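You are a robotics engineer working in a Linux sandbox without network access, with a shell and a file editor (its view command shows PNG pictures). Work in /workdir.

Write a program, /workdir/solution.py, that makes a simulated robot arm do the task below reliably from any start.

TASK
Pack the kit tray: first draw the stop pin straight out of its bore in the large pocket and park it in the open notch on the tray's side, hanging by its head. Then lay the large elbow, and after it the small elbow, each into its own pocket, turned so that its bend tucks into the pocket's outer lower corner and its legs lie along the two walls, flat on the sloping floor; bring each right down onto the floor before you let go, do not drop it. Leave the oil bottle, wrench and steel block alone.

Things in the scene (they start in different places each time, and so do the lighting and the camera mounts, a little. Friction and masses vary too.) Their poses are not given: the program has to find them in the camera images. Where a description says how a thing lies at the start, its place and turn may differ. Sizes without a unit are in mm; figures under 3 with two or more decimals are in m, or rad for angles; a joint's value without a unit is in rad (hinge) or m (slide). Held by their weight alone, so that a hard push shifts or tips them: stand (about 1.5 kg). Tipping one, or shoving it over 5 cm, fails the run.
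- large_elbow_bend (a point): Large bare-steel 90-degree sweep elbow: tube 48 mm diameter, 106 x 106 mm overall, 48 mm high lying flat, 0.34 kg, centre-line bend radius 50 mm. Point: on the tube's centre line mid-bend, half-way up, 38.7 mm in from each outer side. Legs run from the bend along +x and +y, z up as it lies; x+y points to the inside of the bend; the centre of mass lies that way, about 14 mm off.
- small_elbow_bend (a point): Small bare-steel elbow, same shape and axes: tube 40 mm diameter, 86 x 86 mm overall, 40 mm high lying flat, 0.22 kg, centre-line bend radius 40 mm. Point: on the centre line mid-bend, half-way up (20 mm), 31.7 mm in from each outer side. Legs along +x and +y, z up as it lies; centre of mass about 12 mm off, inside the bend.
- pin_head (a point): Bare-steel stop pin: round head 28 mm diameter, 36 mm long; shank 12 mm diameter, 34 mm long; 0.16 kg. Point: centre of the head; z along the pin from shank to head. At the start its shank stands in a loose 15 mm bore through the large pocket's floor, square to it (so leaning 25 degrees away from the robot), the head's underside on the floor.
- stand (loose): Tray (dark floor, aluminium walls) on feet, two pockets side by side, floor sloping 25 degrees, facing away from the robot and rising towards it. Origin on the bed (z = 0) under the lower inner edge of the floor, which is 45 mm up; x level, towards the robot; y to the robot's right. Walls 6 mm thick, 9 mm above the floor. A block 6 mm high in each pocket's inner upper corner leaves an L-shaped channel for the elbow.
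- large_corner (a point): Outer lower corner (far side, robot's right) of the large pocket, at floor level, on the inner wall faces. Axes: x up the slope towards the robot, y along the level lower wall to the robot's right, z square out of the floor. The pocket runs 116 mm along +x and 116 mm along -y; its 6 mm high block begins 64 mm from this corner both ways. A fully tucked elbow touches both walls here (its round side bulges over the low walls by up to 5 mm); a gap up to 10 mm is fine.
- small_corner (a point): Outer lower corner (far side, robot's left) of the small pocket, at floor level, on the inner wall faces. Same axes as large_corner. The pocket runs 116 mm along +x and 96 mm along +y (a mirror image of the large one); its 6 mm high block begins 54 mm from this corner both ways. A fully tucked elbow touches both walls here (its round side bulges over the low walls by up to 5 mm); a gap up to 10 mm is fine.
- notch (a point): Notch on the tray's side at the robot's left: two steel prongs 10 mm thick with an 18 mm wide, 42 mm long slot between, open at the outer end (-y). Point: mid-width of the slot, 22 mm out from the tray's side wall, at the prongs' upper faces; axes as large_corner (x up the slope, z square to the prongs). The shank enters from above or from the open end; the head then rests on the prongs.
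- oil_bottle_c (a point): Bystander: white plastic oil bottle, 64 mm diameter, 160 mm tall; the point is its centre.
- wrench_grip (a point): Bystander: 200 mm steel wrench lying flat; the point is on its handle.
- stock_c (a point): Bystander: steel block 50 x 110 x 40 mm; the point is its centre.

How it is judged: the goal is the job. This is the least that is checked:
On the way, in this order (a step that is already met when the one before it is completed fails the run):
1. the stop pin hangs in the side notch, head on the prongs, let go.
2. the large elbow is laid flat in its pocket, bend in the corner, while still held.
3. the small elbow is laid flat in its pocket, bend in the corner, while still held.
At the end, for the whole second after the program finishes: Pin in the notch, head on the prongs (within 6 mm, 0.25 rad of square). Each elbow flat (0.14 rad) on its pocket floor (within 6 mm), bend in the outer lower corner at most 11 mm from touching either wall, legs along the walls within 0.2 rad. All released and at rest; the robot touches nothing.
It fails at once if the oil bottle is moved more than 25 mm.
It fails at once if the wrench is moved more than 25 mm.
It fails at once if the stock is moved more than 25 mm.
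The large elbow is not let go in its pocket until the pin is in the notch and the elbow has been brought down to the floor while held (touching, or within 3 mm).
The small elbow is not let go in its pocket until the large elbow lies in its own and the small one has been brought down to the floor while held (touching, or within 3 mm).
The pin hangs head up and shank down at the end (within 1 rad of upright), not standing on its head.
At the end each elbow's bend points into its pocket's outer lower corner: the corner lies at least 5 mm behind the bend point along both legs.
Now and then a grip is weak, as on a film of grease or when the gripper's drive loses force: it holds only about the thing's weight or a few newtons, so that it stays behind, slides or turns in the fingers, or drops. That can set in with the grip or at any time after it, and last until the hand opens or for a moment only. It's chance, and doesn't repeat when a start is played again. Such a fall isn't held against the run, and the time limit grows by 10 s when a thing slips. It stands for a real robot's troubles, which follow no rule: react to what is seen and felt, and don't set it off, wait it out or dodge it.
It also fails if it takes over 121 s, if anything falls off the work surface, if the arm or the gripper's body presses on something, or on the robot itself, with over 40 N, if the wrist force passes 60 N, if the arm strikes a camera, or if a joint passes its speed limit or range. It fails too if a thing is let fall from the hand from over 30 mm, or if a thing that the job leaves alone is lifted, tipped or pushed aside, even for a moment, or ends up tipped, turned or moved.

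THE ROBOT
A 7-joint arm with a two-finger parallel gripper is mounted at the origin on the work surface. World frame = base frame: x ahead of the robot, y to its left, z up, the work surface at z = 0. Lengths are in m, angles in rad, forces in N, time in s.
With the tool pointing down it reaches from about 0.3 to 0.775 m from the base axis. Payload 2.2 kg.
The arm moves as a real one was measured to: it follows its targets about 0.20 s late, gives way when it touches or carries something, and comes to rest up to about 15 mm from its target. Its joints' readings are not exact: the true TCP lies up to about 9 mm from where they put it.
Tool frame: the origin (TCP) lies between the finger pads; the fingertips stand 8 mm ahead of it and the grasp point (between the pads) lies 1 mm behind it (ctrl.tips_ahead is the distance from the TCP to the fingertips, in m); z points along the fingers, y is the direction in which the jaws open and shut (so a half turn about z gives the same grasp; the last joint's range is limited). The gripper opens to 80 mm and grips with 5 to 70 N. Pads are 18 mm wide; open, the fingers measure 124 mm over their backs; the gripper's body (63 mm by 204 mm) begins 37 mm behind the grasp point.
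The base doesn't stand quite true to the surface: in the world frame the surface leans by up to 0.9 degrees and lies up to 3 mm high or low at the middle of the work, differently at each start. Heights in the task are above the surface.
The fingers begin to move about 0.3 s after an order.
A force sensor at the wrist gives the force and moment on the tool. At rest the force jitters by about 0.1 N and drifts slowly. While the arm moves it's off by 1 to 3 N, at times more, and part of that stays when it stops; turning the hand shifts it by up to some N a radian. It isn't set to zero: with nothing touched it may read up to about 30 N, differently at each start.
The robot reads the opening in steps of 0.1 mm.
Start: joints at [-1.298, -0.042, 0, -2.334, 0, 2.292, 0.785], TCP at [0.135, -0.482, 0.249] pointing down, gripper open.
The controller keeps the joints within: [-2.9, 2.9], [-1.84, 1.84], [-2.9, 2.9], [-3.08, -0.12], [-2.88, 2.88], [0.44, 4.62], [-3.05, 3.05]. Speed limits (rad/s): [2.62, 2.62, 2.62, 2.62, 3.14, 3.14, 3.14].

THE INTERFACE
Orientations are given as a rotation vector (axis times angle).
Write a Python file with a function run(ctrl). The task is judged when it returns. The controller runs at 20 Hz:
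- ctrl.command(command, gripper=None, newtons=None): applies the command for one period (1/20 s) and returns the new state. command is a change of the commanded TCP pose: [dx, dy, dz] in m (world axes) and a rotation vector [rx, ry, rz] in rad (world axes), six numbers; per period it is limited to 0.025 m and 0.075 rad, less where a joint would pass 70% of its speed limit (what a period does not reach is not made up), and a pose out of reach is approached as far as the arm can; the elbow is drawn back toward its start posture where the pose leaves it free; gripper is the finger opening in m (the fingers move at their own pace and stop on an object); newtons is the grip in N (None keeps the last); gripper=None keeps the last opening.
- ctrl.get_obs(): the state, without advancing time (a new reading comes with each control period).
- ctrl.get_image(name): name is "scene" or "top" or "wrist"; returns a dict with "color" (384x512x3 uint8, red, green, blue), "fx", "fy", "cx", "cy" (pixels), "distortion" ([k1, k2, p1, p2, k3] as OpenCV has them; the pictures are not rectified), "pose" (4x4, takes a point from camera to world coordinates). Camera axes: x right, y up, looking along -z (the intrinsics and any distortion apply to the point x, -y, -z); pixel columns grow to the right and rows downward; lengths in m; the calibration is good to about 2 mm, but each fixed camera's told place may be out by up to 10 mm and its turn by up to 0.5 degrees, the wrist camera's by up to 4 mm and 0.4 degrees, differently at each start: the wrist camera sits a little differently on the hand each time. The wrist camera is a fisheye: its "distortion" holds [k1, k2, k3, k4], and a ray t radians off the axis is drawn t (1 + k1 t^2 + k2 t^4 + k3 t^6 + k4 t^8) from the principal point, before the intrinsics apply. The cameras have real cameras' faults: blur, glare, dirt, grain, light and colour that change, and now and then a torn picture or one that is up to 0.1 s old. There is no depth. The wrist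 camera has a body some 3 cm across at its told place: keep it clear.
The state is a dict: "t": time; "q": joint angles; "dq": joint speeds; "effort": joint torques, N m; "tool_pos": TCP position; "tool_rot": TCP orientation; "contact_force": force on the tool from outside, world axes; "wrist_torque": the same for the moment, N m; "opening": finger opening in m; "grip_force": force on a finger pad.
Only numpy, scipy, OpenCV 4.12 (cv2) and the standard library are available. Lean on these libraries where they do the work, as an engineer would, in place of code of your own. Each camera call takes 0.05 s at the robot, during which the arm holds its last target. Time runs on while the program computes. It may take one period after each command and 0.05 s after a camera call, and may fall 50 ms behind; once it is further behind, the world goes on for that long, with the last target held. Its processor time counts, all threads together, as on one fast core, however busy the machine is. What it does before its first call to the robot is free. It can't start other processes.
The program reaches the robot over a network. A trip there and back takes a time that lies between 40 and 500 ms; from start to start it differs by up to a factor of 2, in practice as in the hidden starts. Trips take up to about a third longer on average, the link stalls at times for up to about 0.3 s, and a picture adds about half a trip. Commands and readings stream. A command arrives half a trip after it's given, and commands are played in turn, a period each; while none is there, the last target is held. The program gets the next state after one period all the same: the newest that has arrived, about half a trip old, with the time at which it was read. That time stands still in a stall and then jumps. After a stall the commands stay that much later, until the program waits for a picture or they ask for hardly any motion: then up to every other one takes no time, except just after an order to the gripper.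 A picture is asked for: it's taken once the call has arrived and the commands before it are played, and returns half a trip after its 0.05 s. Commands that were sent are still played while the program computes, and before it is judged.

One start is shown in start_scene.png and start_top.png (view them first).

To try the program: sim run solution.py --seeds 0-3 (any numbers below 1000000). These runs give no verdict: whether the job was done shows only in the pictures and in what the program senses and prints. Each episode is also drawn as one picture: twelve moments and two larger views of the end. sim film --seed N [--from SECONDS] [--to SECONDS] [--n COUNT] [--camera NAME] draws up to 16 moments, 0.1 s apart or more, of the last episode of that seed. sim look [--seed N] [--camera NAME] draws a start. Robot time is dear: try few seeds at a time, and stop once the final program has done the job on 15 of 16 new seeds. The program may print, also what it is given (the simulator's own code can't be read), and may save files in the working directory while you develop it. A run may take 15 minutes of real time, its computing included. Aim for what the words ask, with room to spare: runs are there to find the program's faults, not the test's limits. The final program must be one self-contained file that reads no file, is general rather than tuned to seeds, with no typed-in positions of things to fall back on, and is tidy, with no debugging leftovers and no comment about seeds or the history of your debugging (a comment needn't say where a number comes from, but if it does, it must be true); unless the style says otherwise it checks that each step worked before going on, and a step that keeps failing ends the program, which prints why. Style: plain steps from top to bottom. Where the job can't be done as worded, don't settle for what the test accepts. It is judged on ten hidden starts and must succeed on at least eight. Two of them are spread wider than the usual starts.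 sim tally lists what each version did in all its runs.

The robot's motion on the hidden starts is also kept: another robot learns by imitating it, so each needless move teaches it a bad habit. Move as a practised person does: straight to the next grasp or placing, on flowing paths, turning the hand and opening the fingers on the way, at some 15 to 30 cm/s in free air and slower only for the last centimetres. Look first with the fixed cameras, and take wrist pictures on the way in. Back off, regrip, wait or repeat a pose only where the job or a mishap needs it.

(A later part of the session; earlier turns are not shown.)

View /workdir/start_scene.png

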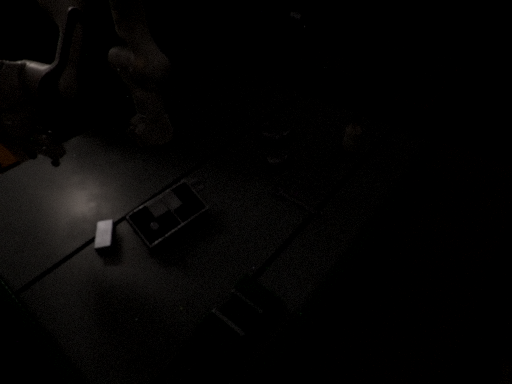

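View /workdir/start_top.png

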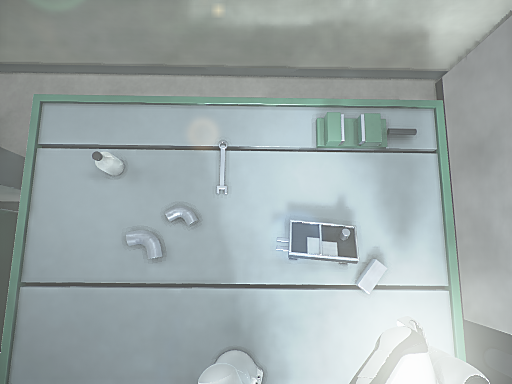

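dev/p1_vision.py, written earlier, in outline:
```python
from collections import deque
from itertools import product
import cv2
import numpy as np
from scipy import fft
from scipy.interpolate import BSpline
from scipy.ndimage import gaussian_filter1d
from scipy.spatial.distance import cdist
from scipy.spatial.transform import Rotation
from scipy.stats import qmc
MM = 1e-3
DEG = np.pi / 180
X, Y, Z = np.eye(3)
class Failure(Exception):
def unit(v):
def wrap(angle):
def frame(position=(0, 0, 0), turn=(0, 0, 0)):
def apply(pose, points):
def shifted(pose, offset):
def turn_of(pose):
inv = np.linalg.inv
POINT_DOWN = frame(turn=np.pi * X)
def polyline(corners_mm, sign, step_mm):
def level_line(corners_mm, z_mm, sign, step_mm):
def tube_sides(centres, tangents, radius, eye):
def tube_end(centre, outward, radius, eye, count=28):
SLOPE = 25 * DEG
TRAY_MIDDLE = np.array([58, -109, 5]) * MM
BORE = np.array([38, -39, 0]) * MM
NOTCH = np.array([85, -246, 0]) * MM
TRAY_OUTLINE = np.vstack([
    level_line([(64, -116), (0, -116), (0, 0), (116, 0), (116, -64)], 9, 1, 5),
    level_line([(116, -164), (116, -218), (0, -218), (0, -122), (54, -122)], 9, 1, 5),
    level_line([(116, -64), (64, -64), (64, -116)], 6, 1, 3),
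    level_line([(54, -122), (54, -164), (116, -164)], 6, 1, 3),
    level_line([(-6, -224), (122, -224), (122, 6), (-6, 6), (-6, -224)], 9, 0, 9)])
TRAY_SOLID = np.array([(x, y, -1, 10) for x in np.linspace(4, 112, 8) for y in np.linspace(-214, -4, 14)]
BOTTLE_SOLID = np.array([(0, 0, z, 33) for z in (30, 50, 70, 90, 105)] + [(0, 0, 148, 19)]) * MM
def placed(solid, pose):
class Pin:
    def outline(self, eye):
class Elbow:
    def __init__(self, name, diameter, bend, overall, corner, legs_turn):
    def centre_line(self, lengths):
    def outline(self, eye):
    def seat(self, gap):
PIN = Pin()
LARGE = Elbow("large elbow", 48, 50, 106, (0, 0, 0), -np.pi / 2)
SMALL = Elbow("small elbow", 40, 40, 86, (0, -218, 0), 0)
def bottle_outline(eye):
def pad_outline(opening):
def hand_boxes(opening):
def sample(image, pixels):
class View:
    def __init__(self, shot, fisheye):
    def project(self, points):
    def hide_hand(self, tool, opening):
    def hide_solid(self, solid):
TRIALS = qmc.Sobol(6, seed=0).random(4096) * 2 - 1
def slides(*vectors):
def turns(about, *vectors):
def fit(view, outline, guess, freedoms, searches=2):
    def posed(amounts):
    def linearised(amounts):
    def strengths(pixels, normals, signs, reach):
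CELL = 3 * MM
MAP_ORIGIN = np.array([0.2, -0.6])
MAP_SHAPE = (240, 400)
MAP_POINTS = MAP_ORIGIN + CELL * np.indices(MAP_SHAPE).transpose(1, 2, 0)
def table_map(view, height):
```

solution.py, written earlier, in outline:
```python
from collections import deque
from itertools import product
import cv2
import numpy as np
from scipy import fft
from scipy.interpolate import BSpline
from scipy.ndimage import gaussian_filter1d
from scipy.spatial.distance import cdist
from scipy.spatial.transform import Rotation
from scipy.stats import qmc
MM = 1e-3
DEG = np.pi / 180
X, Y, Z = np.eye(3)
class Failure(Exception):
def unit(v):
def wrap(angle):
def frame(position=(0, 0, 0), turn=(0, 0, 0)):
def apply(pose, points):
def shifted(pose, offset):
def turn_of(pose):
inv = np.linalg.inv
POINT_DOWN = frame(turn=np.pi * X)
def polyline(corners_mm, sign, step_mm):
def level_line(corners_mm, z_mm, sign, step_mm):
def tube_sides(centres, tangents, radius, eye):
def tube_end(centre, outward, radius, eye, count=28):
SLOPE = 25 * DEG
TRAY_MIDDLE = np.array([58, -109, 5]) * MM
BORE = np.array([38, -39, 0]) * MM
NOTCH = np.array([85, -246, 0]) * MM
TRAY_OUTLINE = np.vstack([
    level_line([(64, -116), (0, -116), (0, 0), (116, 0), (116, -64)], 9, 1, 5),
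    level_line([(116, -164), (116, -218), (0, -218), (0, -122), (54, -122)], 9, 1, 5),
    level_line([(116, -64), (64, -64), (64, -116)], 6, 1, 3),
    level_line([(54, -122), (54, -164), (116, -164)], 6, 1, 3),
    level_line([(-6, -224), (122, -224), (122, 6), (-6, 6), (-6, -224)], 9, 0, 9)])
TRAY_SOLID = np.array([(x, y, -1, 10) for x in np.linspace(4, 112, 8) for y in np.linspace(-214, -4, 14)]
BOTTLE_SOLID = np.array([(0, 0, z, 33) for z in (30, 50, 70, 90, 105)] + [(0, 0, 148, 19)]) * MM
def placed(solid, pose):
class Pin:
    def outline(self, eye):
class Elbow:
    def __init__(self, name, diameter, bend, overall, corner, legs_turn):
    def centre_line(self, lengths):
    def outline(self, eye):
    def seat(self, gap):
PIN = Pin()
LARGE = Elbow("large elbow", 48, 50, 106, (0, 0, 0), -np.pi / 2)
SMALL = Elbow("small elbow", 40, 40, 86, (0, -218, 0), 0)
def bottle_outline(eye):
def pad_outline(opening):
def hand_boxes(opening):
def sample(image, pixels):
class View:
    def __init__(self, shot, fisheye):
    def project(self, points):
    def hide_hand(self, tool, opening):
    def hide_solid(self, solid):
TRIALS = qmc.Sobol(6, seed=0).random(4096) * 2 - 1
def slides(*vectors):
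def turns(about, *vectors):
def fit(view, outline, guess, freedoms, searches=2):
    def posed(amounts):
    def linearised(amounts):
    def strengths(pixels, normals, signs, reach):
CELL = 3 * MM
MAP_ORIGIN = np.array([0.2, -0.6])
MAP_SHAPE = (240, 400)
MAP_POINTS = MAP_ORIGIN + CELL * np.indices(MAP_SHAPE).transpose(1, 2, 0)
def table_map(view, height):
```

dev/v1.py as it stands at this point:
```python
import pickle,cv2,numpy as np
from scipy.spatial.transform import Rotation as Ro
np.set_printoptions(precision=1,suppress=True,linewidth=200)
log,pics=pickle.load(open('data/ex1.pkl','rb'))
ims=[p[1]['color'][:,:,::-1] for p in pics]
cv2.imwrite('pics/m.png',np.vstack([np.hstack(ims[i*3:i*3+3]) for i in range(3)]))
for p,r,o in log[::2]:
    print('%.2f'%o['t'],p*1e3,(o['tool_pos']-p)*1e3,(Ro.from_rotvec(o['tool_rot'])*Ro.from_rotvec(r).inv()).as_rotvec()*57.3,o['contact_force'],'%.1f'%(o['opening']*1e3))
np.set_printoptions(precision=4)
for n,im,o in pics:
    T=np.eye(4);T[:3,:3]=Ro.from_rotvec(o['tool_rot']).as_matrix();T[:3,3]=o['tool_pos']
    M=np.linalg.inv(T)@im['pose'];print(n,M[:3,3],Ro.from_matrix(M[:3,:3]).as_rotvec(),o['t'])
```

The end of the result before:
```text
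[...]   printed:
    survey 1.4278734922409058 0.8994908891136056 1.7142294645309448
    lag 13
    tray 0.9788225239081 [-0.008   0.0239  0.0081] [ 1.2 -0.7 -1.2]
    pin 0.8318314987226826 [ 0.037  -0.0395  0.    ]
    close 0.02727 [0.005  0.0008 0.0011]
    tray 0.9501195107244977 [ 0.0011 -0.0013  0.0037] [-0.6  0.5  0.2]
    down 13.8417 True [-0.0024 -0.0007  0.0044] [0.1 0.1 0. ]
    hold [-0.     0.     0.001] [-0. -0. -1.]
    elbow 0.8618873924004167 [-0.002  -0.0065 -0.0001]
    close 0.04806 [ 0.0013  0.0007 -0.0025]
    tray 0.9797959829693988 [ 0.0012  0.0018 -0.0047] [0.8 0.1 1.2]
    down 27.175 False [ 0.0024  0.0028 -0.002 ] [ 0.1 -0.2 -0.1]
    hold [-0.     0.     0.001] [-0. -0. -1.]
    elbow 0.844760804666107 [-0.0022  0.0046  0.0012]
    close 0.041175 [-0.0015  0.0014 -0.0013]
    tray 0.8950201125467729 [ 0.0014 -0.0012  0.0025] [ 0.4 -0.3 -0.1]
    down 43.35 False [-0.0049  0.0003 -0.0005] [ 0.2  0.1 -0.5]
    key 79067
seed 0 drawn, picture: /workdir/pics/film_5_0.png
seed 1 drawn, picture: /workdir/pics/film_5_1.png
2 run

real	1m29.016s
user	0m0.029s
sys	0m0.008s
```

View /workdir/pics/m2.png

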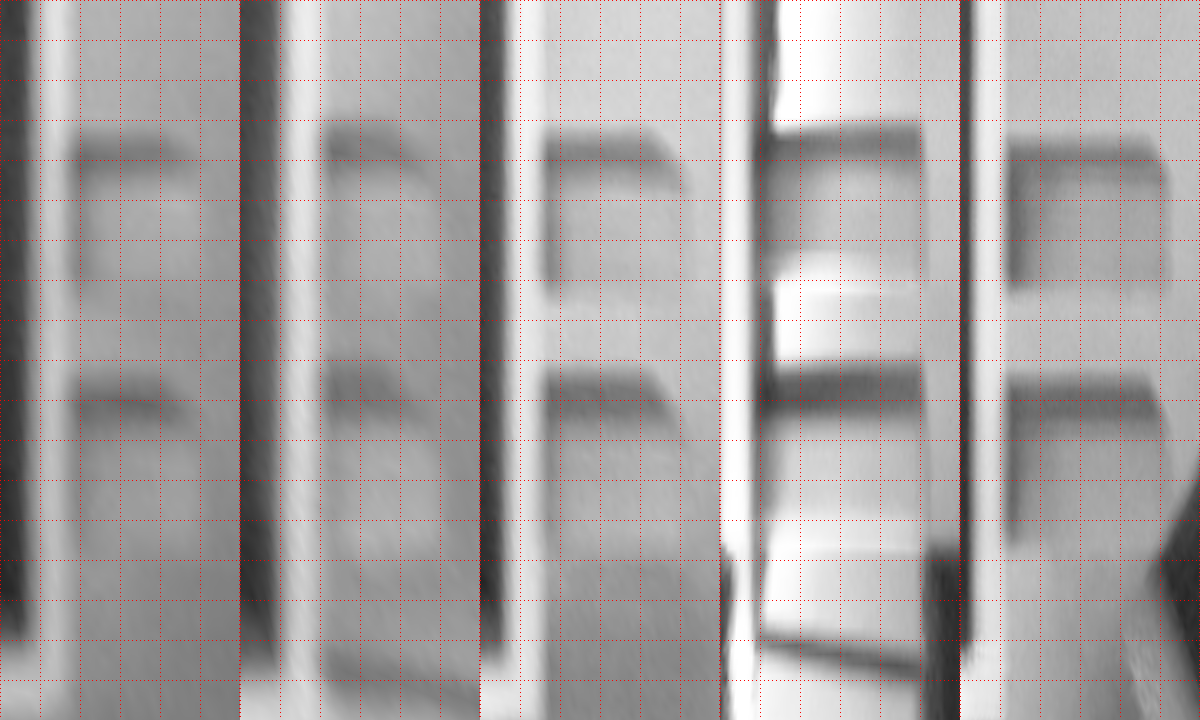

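```bash
cd /workdir; cat > dev/show.py <<'E'
import sys,pickle;sys.path.insert(0,'dev')
from p1_vision import *
def load(f):
    d=pickle.load(open(f,'rb')); return d
def wview(d,k):
    n,im,o,_=d['pics'][k]; v=View(im,n=='wrist')
    if n=='wrist' and d['told'] is not None:
        tool=v.pose@inv(d['told']); v.pose=tool@d['mount']; v.hide_hand(tool,o['opening'])
    return v
def sheet(tiles,cols,f='pics/m.png'):
    tiles=list(tiles)
    while len(tiles)%cols: tiles.append(0*tiles[0])
    cv2.imwrite(f,np.vstack([np.hstack(tiles[i:i+cols]) for i in range(0,len(tiles),cols)]))
def bright(im):
    im=im[:,:,::-1].astype(np.float32); return np.uint8(np.clip(im*125/np.median(im),0,255)).copy()
def dots(big,v,P,c,k=1):
    for u in v.project(P[:,:3]): cv2.circle(big,tuple(np.int32(((u+.5)*k-.5)*4)),3,c,-1,shift=2)
if __name__=='__main__':
    tiles=[]
    for f in sys.argv[1:]:
        d=load(f)
        for k,(n,im,o,_) in enumerate(d['pics']):
            v=wview(d,k); big=bright(im['color'])
            for i,r in enumerate([r for r in d['fits'] if r['pic']==k]):
                v.pose=r['cam']; dots(big,v,r['pts'][::2],[(0,0,255),(0,255,0),(255,0,0),(0,255,255)][i%4]); cv2.putText(big,'%.2f'%r['q'],(130+55*i,20),0,.6,(0,0,255),2)
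            cv2.putText(big,'%d t=%.1f'%(k,o['t']),(5,20),0,.6,(0,255,255),2); tiles.append(big)
    sheet(tiles,4)
E
python3 dev/show.py data/ra_48823.pkl
cat > dev/trk.py <<'E'
import sys,pickle;sys.path.insert(0,'.')
from solution import *
np.set_printoptions(precision=1,suppress=True,linewidth=220,floatmode='fixed')
d=pickle.load(open(sys.argv[1],'rb')); f0=d['log'][0][3]['contact_force']; K=np.array([1e3]*3+[57.3]*3)
for g,tr,gr,o,w in d['log'][::int(sys.argv[4])]:
    if float(sys.argv[2])<o['t']<float(sys.argv[3]):
        print('%.2f'%o['t'],(g*K)[:3],'e',(coordinates(frame(o['tool_pos'],o['tool_rot']))-g)*K,'tr',(tr*K)[:3],'F',o['contact_force']-f0,'%.1f %.0f'%(o['opening']*1e3,o['grip_force']),w)
E
python3 dev/trk.py data/ra_79067.pkl 4 16 2
```

View /workdir/pics/m.png

View /workdir/pics/film_5_1.png

```text
4.06 [ 620.8 -270.6  136.3] e [-20.9   4.9  35.1   0.8  -1.7  -3.5] tr [-0.0  0.0 -0.0] F [ 1.9  2.7 -0.4] 50.0 0 move<run
4.16 [ 620.8 -270.6  136.3] e [-13.1   6.2  23.0   0.6  -1.2  -2.2] tr [ 1.5 -3.3  0.8] F [ 1.6  2.1 -0.0] 50.0 0 wait<look
4.26 [ 620.8 -270.6  136.3] e [-8.3  6.0 12.1  0.4 -0.8 -1.4] tr [ 2.8 -4.9  1.3] F [ 1.2  0.9 -0.7] 50.0 0 wait<look
4.88 [ 621.0 -271.5  135.5] e [-0.4 -4.6  2.0 -1.4  0.1  0.1] tr [ 3.3 -4.1  1.1] F [ 0.9  1.8 -0.1] 50.0 0 move<run
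4.97 [ 621.6 -275.8  131.2] e [-0.5 -0.1  6.3 -1.2  0.0  0.3] tr [ 3.1 -3.3 -0.0] F [ 0.6  1.6 -0.3] 50.0 0 move<run
5.08 [ 621.8 -282.7  122.8] e [-0.5  6.8 14.4 -0.8 -0.1  0.6] tr [ 3.1 -3.0 -0.7] F [ 0.5  1.8 -0.5] 50.0 0 move<run
5.17 [ 620.6 -288.9  112.8] e [ 0.7 13.0 24.3 -0.5 -0.2  0.8] tr [ 3.2 -2.8 -1.1] F [ 0.6  1.7 -0.3] 50.0 0 move<run
5.28 [ 618.0 -293.2  102.9] e [ 3.2 17.2 33.8 -0.1 -0.3  0.8] tr [ 3.2 -2.8 -1.3] F [ 0.9  2.0 -0.2] 50.0 0 move<run
5.38 [ 615.4 -295.1   95.6] e [ 5.3 17.8 39.2  0.1 -0.2  0.7] tr [ 3.3 -2.8 -1.5] F [ 0.4  2.0 -0.8] 50.0 0 move<run
5.47 [ 613.6 -296.0   91.2] e [ 6.1 14.7 39.1  0.1  0.1  0.5] tr [ 3.6 -2.7 -1.5] F [0.7 2.0 0.0] 50.0 0 move<run
5.57 [ 612.4 -296.3   88.7] e [ 5.1 10.1 34.3  0.1  0.6  0.2] tr [ 4.3 -2.3 -1.6] F [2.7 2.4 0.7] 50.0 0 move<run
5.67 [ 612.4 -296.3   88.7] e [ 2.2  4.3 22.8  0.2  1.1 -0.1] tr [ 5.3 -2.1 -1.7] F [ 1.1  1.9 -0.8] 50.0 0 wait<settle
5.78 [ 612.4 -296.3   88.7] e [-0.2  0.4 11.9  0.3  1.3 -0.2] tr [ 6.2 -1.9 -2.1] F [ 0.3  2.2 -1.3] 50.0 0 wait<settle
5.88 [ 612.4 -296.3   88.7] e [-1.5 -1.9  3.7  0.3  1.3 -0.3] tr [ 6.4 -1.7 -2.3] F [ 0.3  1.5 -1.2] 50.0 0 wait<settle
5.97 [ 612.4 -296.3   88.7] e [-1.6 -2.5 -0.7  0.3  1.3 -0.3] tr [ 6.1 -1.3 -2.4] F [-0.5  1.5 -1.2] 50.0 0 wait<settle
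6.08 [ 612.4 -296.3   88.7] e [-0.6 -2.2 -2.0  0.2  1.1 -0.2] tr [ 5.7 -1.0 -1.7] F [ 0.7  1.3 -0.3] 50.0 0 wait<settle
6.17 [ 612.4 -296.3   88.7] e [ 0.9 -1.5 -2.0  0.1  0.8 -0.1] tr [ 5.3 -0.9 -1.1] F [ 0.2  1.8 -0.7] 50.0 0 wait<settle
6.28 [ 612.4 -296.3   88.7] e [ 2.2 -0.9 -2.0 -0.0  0.6 -0.1] tr [ 4.7 -0.9 -0.7] F [ 0.3  2.0 -0.3] 50.0 0 wait<settle
6.37 [ 612.4 -296.3   88.7] e [ 3.1 -0.8 -2.0 -0.1  0.4 -0.1] tr [ 4.2 -1.0 -0.5] F [ 0.1  1.9 -1.0] 50.0 0 wait<settle
6.47 [ 612.4 -296.3   88.7] e [ 3.8 -0.8 -1.9 -0.1  0.3 -0.1] tr [ 3.7 -1.0 -0.4] F [ 0.7  1.8 -0.7] 50.0 0 wait<settle
6.58 [ 612.4 -296.3   88.7] e [ 4.0 -1.0 -1.9 -0.1  0.2 -0.1] tr [ 3.3 -0.9 -0.3] F [ 0.4  2.1 -0.4] 50.0 0 wait<settle
6.67 [ 612.4 -296.3   88.7] e [ 4.0 -1.3 -1.9 -0.1  0.2 -0.1] tr [ 2.9 -0.7 -0.3] F [ 0.6  1.8 -0.6] 50.0 0 wait<settle
6.78 [ 612.4 -296.3   88.7] e [ 3.9 -1.6 -1.8 -0.1  0.2 -0.1] tr [ 2.5 -0.4 -0.1] F [ 0.6  1.9 -0.6] 50.0 0 wait<settle
6.88 [ 612.4 -296.3   88.7] e [ 3.8 -1.8 -1.8 -0.1  0.2 -0.1] tr [ 2.1 -0.1  0.1] F [ 0.8  2.1 -0.6] 50.0 0 wait<settle
6.97 [ 612.4 -296.3   88.7] e [ 3.8 -2.0 -1.7 -0.0  0.2 -0.1] tr [1.8 0.2 0.4] F [ 0.5  2.0 -0.5] 50.0 0 wait<settle
7.08 [ 612.4 -296.3   88.7] e [ 3.9 -2.1 -1.6 -0.0  0.1 -0.1] tr [1.3 0.5 0.6] F [ 0.8  1.9 -0.3] 50.0 0 wait<settle
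7.17 [ 612.4 -296.3   88.7] e [ 4.1 -2.0 -1.7 -0.0  0.1 -0.0] tr [1.3 0.5 0.6] F [ 0.6  2.0 -0.6] 50.0 0 wait<close
7.28 [ 612.4 -296.3   88.7] e [ 4.2 -1.9 -2.0 -0.1  0.0 -0.0] tr [1.3 0.5 0.6] F [ 0.7  1.4 -0.7] 50.0 0 wait<close
7.38 [ 612.4 -296.3   88.7] e [ 4.2 -1.7 -2.5 -0.1 -0.0 -0.0] tr [1.3 0.5 0.6] F [ 0.3  1.7 -0.4] 50.0 0 wait<close
7.47 [ 612.4 -296.3   88.7] e [ 4.2 -1.5 -2.9 -0.1 -0.0 -0.0] tr [1.3 0.5 0.6] F [ 0.5  1.8 -0.2] 50.0 0 wait<close
7.58 [ 612.4 -296.3   88.7] e [ 4.1 -1.4 -3.2 -0.1  0.0  0.0] tr [1.3 0.5 0.6] F [ 0.4  1.7 -0.5] 50.0 0 wait<close
7.67 [ 612.4 -296.3   88.7] e [ 4.0 -1.4 -3.2 -0.1  0.0  0.0] tr [1.3 0.5 0.6] F [ 0.5  1.7 -0.5] 49.3 0 wait<close
7.78 [ 612.4 -296.3   88.7] e [ 4.0 -1.4 -3.2 -0.1  0.0  0.0] tr [1.3 0.5 0.6] F [ 0.6  1.8 -0.3] 41.6 0 wait<close
7.88 [ 612.4 -296.3   88.7] e [ 4.0 -1.4 -3.2 -0.1  0.0  0.0] tr [1.3 0.5 0.6] F [ 0.1  2.3 -0.6] 31.9 0 wait<close
7.97 [ 612.4 -296.3   88.7] e [ 4.2 -0.1 -3.0  0.0 -0.0  0.0] tr [1.3 0.5 0.6] F [ 0.6  2.0 -1.2] 27.3 40 wait<close
8.07 [ 612.9 -296.2   89.9] e [ 3.6 -0.2 -4.3 -0.1  0.0  0.0] tr [0.7 0.5 1.1] F [ 0.7  2.2 -0.1] 27.3 40 move<run
8.18 [ 615.6 -295.5   95.5] e [ 1.0 -0.9 -9.9 -0.1  0.0  0.0] tr [-0.4  0.5  1.9] F [ 0.8  2.3 -0.3] 27.3 40 move<run
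8.28 [ 618.9 -294.6  102.7] e [ -2.4  -1.7 -17.1  -0.0  -0.0   0.0] tr [-1.1  0.5  2.4] F [ 0.6  2.2 -0.5] 27.3 40 move<run
8.38 [ 622.3 -293.8  109.9] e [ -5.8  -2.6 -24.3  -0.0  -0.0   0.0] tr [-1.6  0.5  2.8] F [ 0.7  2.2 -0.4] 27.3 40 move<run
8.47 [ 625.7 -292.9  117.1] e [ -9.1  -3.5 -31.4  -0.0  -0.0   0.0] tr [-1.9  0.5  3.1] F [ 0.7  1.8 -2.0] 27.3 40 move<run
8.57 [ 627.6 -292.4  121.2] e [-10.9  -4.3 -34.6  -0.1  -0.0   0.0] tr [-2.2  0.6  3.2] F [ 0.3  1.7 -2.7] 27.3 40 move<run
8.68 [ 630.4 -287.4  131.1] e [-12.3  -9.2 -40.9  -0.2  -0.3   0.1] tr [-2.5  0.7  3.2] F [-0.2  1.7 -3.3] 27.3 40 move<run
8.78 [ 628.7 -273.6  140.2] e [ -8.5 -22.3 -44.1  -0.3  -0.7   0.1] tr [-2.9  0.8  3.2] F [ 0.8  1.7 -2.7] 27.3 40 move<run
8.88 [ 622.9 -253.8  146.8] e [ -0.5 -41.0 -42.7  -0.3  -0.8   0.1] tr [-3.2  0.9  3.2] F [ 0.3  1.3 -2.2] 27.3 40 move<run
8.97 [ 613.9 -229.1  151.7] e [ 10.8 -64.4 -39.5  -0.3  -0.9   0.1] tr [-3.1  0.9  3.2] F [ 0.2  1.2 -2.8] 27.3 40 move<run
9.07 [ 603.4 -203.3  154.8] e [ 24.0 -88.0 -35.5  -0.4  -1.1   0.2] tr [-2.9  0.8  3.1] F [ 0.7  0.6 -2.4] 27.3 40 move<run
9.18 [ 592.9 -178.7  156.8] e [  36.3 -106.1  -30.0   -0.2   -1.1    0.4] tr [-2.6  0.7  2.8] F [ 1.0  1.0 -2.2] 27.3 40 move<run
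9.28 [ 583.5 -157.2  157.9] e [  47.5 -114.9  -23.7   -0.2   -1.1    1.0] tr [-2.3  0.6  2.5] F [ 1.2  1.1 -1.6] 27.3 40 move<run
9.38 [ 575.1 -139.0  158.3] e [  53.6 -113.1  -17.9   -0.2   -0.7    1.4] tr [-2.1  0.6  2.3] F [ 0.1 -0.5 -2.2] 27.3 40 move<run
9.47 [ 567.8 -123.9  157.8] e [  55.0 -102.6  -12.2   -0.3   -0.0    1.5] tr [-1.9  0.5  2.1] F [ 0.0  1.2 -2.5] 27.3 40 move<run
9.57 [ 561.6 -112.0  156.6] e [ 54.4 -89.4  -7.6  -0.4   0.4   1.6] tr [-1.7  0.5  1.9] F [ 1.1  3.0 -0.8] 27.3 40 move<run
9.68 [ 556.5 -103.4  154.5] e [ 49.6 -70.0  -3.2  -0.6   0.6   1.7] tr [-1.6  0.4  1.7] F [ 1.6  2.0 -2.6] 27.3 40 move<run
9.78 [552.6 -98.4 151.7] e [ 43.2 -53.2   0.7  -0.8   0.8   1.7] tr [-1.4  0.4  1.5] F [ 0.3  1.7 -0.8] 27.3 40 move<run
9.88 [550.3 -96.7 148.9] e [ 35.4 -37.5   3.7  -0.9   0.9   1.7] tr [-1.3  0.3  1.4] F [ 0.9  2.0 -1.1] 27.3 40 move<run
9.97 [549.5 -96.6 147.2] e [ 27.1 -24.3   4.6  -0.9   1.0   1.7] tr [-2.9 -0.4  2.4] F [ 0.0  2.5 -2.5] 27.3 40 wait<look
10.07 [549.5 -96.6 147.2] e [ 19.3 -14.6   3.2  -0.9   1.0   1.6] tr [-5.0 -1.0  4.1] F [ 1.3  2.2 -1.8] 27.3 40 wait<look
10.18 [549.5 -96.6 147.2] e [12.9 -8.0  1.0 -0.9  1.0  1.5] tr [-5.8 -1.1  5.4] F [ 0.6  2.8 -1.4] 27.3 40 wait<look
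10.74 [548.0 -96.3 147.0] e [ 0.6 -3.7 -0.8 -0.9  0.7  0.7] tr [-5.1 -0.0  5.5] F [ 0.8  1.7 -2.2] 27.3 40 move<run
10.84 [547.3 -96.1 146.9] e [ 0.9 -3.7  0.0 -1.1  0.7  0.6] tr [-4.9  0.7  5.5] F [ 0.6  1.9 -1.9] 27.3 40 wait<settle
10.94 [547.3 -96.1 146.9] e [ 0.7 -3.7  0.1 -1.1  0.7  0.6] tr [-4.7  1.1  5.5] F [ 0.9  2.0 -1.9] 27.3 40 wait<settle
11.03 [547.3 -96.1 146.9] e [ 0.6 -3.6 -0.2 -1.1  0.7  0.6] tr [-4.6  1.3  5.6] F [ 0.7  1.7 -1.9] 27.3 40 wait<settle
11.14 [547.3 -96.1 146.9] e [ 0.5 -2.6 -0.8 -0.8  0.6  0.5] tr [-4.5  1.5  5.7] F [ 0.9  1.8 -2.6] 27.3 40 wait<settle
11.23 [547.3 -96.1 146.9] e [ 0.2 -1.7 -1.3 -0.5  0.4  0.4] tr [-4.4  1.3  6.0] F [ 0.5  1.7 -2.1] 27.3 40 wait<settle
11.34 [547.3 -96.1 146.9] e [-0.2 -1.0 -1.4 -0.3  0.3  0.3] tr [-4.5  1.1  6.3] F [ 0.5  1.9 -2.2] 27.3 40 wait<settle
11.44 [546.7 -96.2 145.8] e [ 0.3 -0.5 -0.0 -0.2  0.2  0.2] tr [-4.6  1.0  6.3] F [ 0.7  1.3 -2.2] 27.3 40 move<set_down
11.54 [544.1 -96.9 140.1] e [ 2.9  0.4  5.9 -0.2  0.2  0.2] tr [-4.7  1.1  6.1] F [ 0.5  1.5 -2.0] 27.3 40 move<set_down
11.64 [539.6 -98.1 130.6] e [ 7.4  1.5 15.7 -0.2  0.2  0.2] tr [-4.8  1.2  5.9] F [ 0.8  1.5 -2.2] 27.3 40 move<set_down
11.74 [535.9 -99.0 122.7] e [11.1  2.3 23.9 -0.2  0.1  0.2] tr [-4.7  1.3  5.8] F [ 0.9  1.5 -2.2] 27.3 40 move<set_down
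11.84 [533.6 -99.7 117.6] e [13.3  2.7 28.8 -0.2  0.1  0.2] tr [-4.6  1.5  5.8] F [ 0.7  1.3 -1.4] 27.3 40 move<set_down
11.94 [ 532.1 -100.0  114.5] e [13.7  2.8 29.4 -0.1 -0.0  0.2] tr [-4.5  1.7  5.8] F [ 1.4  1.3 -1.3] 27.3 40 move<set_down
12.04 [ 531.4 -100.2  112.9] e [11.3  2.4 25.3 -0.1 -0.1  0.2] tr [-4.5  1.7  5.9] F [ 1.7  1.8 -1.8] 27.3 40 move<set_down
12.14 [ 530.6 -100.4  111.2] e [ 9.9  2.0 22.3 -0.1 -0.4  0.2] tr [-4.4  1.8  6.0] F [ 1.6  2.5 -1.9] 27.3 40 move<set_down
12.24 [ 529.8 -100.6  109.6] e [ 6.2  1.8 17.0  0.0 -0.5  0.2] tr [-4.2  1.7  6.0] F [ 1.8  2.4 -2.2] 27.3 40 move<set_down
12.34 [ 529.1 -100.8  108.0] e [ 3.8  2.1 13.1  0.1 -0.6  0.2] tr [-4.0  1.6  5.7] F [ 2.6  1.5 -3.1] 27.3 40 move<set_down
12.44 [ 528.3 -101.0  106.4] e [ 2.6  2.4 11.9  0.1 -0.6  0.1] tr [-3.5  1.3  5.5] F [ 2.1  1.7 -2.3] 27.3 40 move<set_down
12.54 [ 527.6 -101.2  104.8] e [ 2.4  2.6 12.3  0.1 -0.6  0.1] tr [-3.1  1.0  5.2] F [ 1.9  2.2 -2.1] 27.3 40 move<set_down
12.64 [ 526.8 -101.4  103.1] e [ 2.5  2.8 13.2  0.1 -0.6  0.1] tr [-2.7  0.8  5.0] F [ 2.0  2.3 -2.0] 27.3 40 move<set_down
12.74 [ 526.1 -101.6  101.5] e [ 2.7  2.8 13.9  0.1 -0.5  0.1] tr [-2.3  0.7  4.9] F [ 1.7  1.9 -1.6] 27.3 40 move<set_down
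12.84 [ 525.4 -101.8  100.1] e [ 2.8  2.7 13.9  0.1 -0.4  0.1] tr [-2.0  0.6  4.9] F [ 2.3  2.4 -2.1] 27.3 40 move<set_down
12.94 [ 525.4 -101.8  100.1] e [ 2.2  2.3 12.1  0.1 -0.3  0.0] tr [-2.0  0.6  4.9] F [ 2.4  2.5 -2.0] 27.3 40 wait<set_down
13.04 [ 525.4 -101.8  100.1] e [ 1.5  1.9 10.1  0.1 -0.2  0.0] tr [-2.0  0.6  4.9] F [ 1.4  2.0 -1.7] 27.3 40 wait<set_down
13.14 [ 525.4 -101.8  100.1] e [ 0.7  1.4  8.1  0.2 -0.1 -0.0] tr [-2.0  0.6  4.9] F [ 1.5  2.5 -1.8] 27.3 40 wait<set_down
13.24 [ 525.4 -101.8  100.1] e [ 0.1  1.0  6.3  0.2 -0.0 -0.0] tr [-2.0  0.6  4.9] F [ 1.7  2.1 -2.2] 27.3 40 wait<set_down
13.34 [ 525.4 -101.8  100.1] e [ 0.0  1.0  6.0  0.2 -0.0 -0.0] tr [-2.0  0.6  4.9] F [2.1 2.7 0.6] 27.3 40 wait<set_down
13.44 [ 525.4 -101.8  100.1] e [ 0.0  1.0  6.0  0.2 -0.0 -0.0] tr [-2.0  0.6  4.9] F [1.9 2.5 0.6] 27.3 40 wait<set_down
13.54 [ 525.4 -101.8  100.1] e [ 0.0  1.0  6.0  0.2 -0.0 -0.0] tr [-2.0  0.6  4.9] F [2.0 2.6 0.6] 27.3 40 wait<set_down
13.63 [ 525.4 -101.8  100.1] e [ 0.0  1.0  6.0  0.2 -0.0 -0.0] tr [-2.0  0.6  4.9] F [1.8 2.4 0.5] 27.3 40 wait<set_down
13.73 [ 525.4 -101.8  100.1] e [ 0.0  1.0  6.0  0.2 -0.0 -0.0] tr [-2.0  0.6  4.9] F [1.9 2.6 0.7] 27.3 40 wait<set_down
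13.84 [ 525.4 -101.8  100.1] e [ 0.0  1.0  6.0  0.2 -0.0 -0.0] tr [-2.0  0.6  4.9] F [1.9 2.5 0.5] 27.3 40 wait<set_down
13.94 [ 525.4 -101.8  100.1] e [ 0.0  1.0  6.0  0.2 -0.0 -0.0] tr [-2.0  0.6  4.9] F [2.0 2.5 0.5] 27.3 40 wait<release
14.04 [ 525.4 -101.8  100.1] e [ 0.0  1.0  6.0  0.2 -0.0 -0.0] tr [-2.0  0.6  4.9] F [2.0 2.6 0.7] 27.3 40 wait<release
14.14 [ 525.4 -101.8  100.1] e [ 0.0  1.0  6.0  0.2 -0.0 -0.0] tr [-2.0  0.6  4.9] F [1.8 2.6 0.6] 27.3 40 wait<release
14.24 [ 525.4 -101.8  100.1] e [ 0.0  1.0  6.0  0.2 -0.0 -0.0] tr [-2.0  0.6  4.9] F [1.9 2.7 0.6] 27.3 40 wait<release
14.34 [ 525.4 -101.8  100.1] e [ 0.0  1.0  6.0  0.2 -0.0 -0.0] tr [-2.0  0.6  4.9] F [1.9 2.7 0.7] 27.3 40 wait<release
14.44 [ 525.4 -101.8  100.1] e [ 0.0  1.0  6.0  0.2 -0.0 -0.0] tr [-2.0  0.6  4.9] F [ 1.6  2.6 -0.0] 27.9 1 wait<release
14.53 [ 525.9 -100.8  107.1] e [-0.6 -0.4 -1.1  0.2 -0.0 -0.1] tr [-2.0  0.6  4.9] F [ 0.6  2.0 -0.6] 35.0 0 move<run
14.64 [ 528.8 -100.1  112.6] e [-3.6 -1.7 -6.6  0.2 -0.0 -0.1] tr [-1.9  0.8  4.9] F [ 0.7  2.1 -0.2] 39.4 0 move<run
14.74 [534.0 -99.0 122.5] e [ -8.9  -3.1 -16.5   0.2  -0.0  -0.2] tr [-1.9  1.0  4.9] F [ 0.7  1.8 -0.2] 40.0 0 move<run
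14.84 [540.2 -97.6 134.3] e [-15.1  -4.5 -28.2   0.2   0.0  -0.2] tr [-1.8  1.2  4.8] F [ 0.8  2.0 -0.3] 40.0 0 move<run
14.94 [544.8 -96.5 143.1] e [-19.7  -5.6 -36.9   0.2  -0.0  -0.2] tr [-1.8  1.4  4.8] F [ 0.5  1.9 -0.7] 40.0 0 move<run
15.04 [548.0 -95.8 149.2] e [-22.1  -6.4 -41.5   0.1  -0.2  -0.2] tr [-1.8  1.5  4.8] F [ 0.3  1.6 -1.0] 40.0 0 move<run
15.14 [549.8 -95.4 152.6] e [-21.0  -7.1 -40.0   0.1  -0.5  -0.2] tr [-1.8  1.8  4.8] F [ 0.2  1.2 -1.1] 40.0 0 move<run
15.24 [550.6 -95.2 154.1] e [-17.0  -7.4 -31.8  -0.0  -0.6  -0.3] tr [-1.9  2.3  4.8] F [ 0.6  1.5 -1.5] 40.0 0 wait<look
15.34 [550.6 -95.2 154.1] e [-11.4  -6.4 -20.3  -0.1  -0.8  -0.4] tr [-1.8  3.0  4.8] F [ 0.7  0.9 -1.3] 40.0 0 wait<look
15.44 [550.6 -95.2 154.1] e [ -6.6  -5.0 -10.3  -0.1  -1.0  -0.4] tr [-1.6  3.6  4.7] F [0.8 1.3 0.7] 40.0 0 wait<look
```

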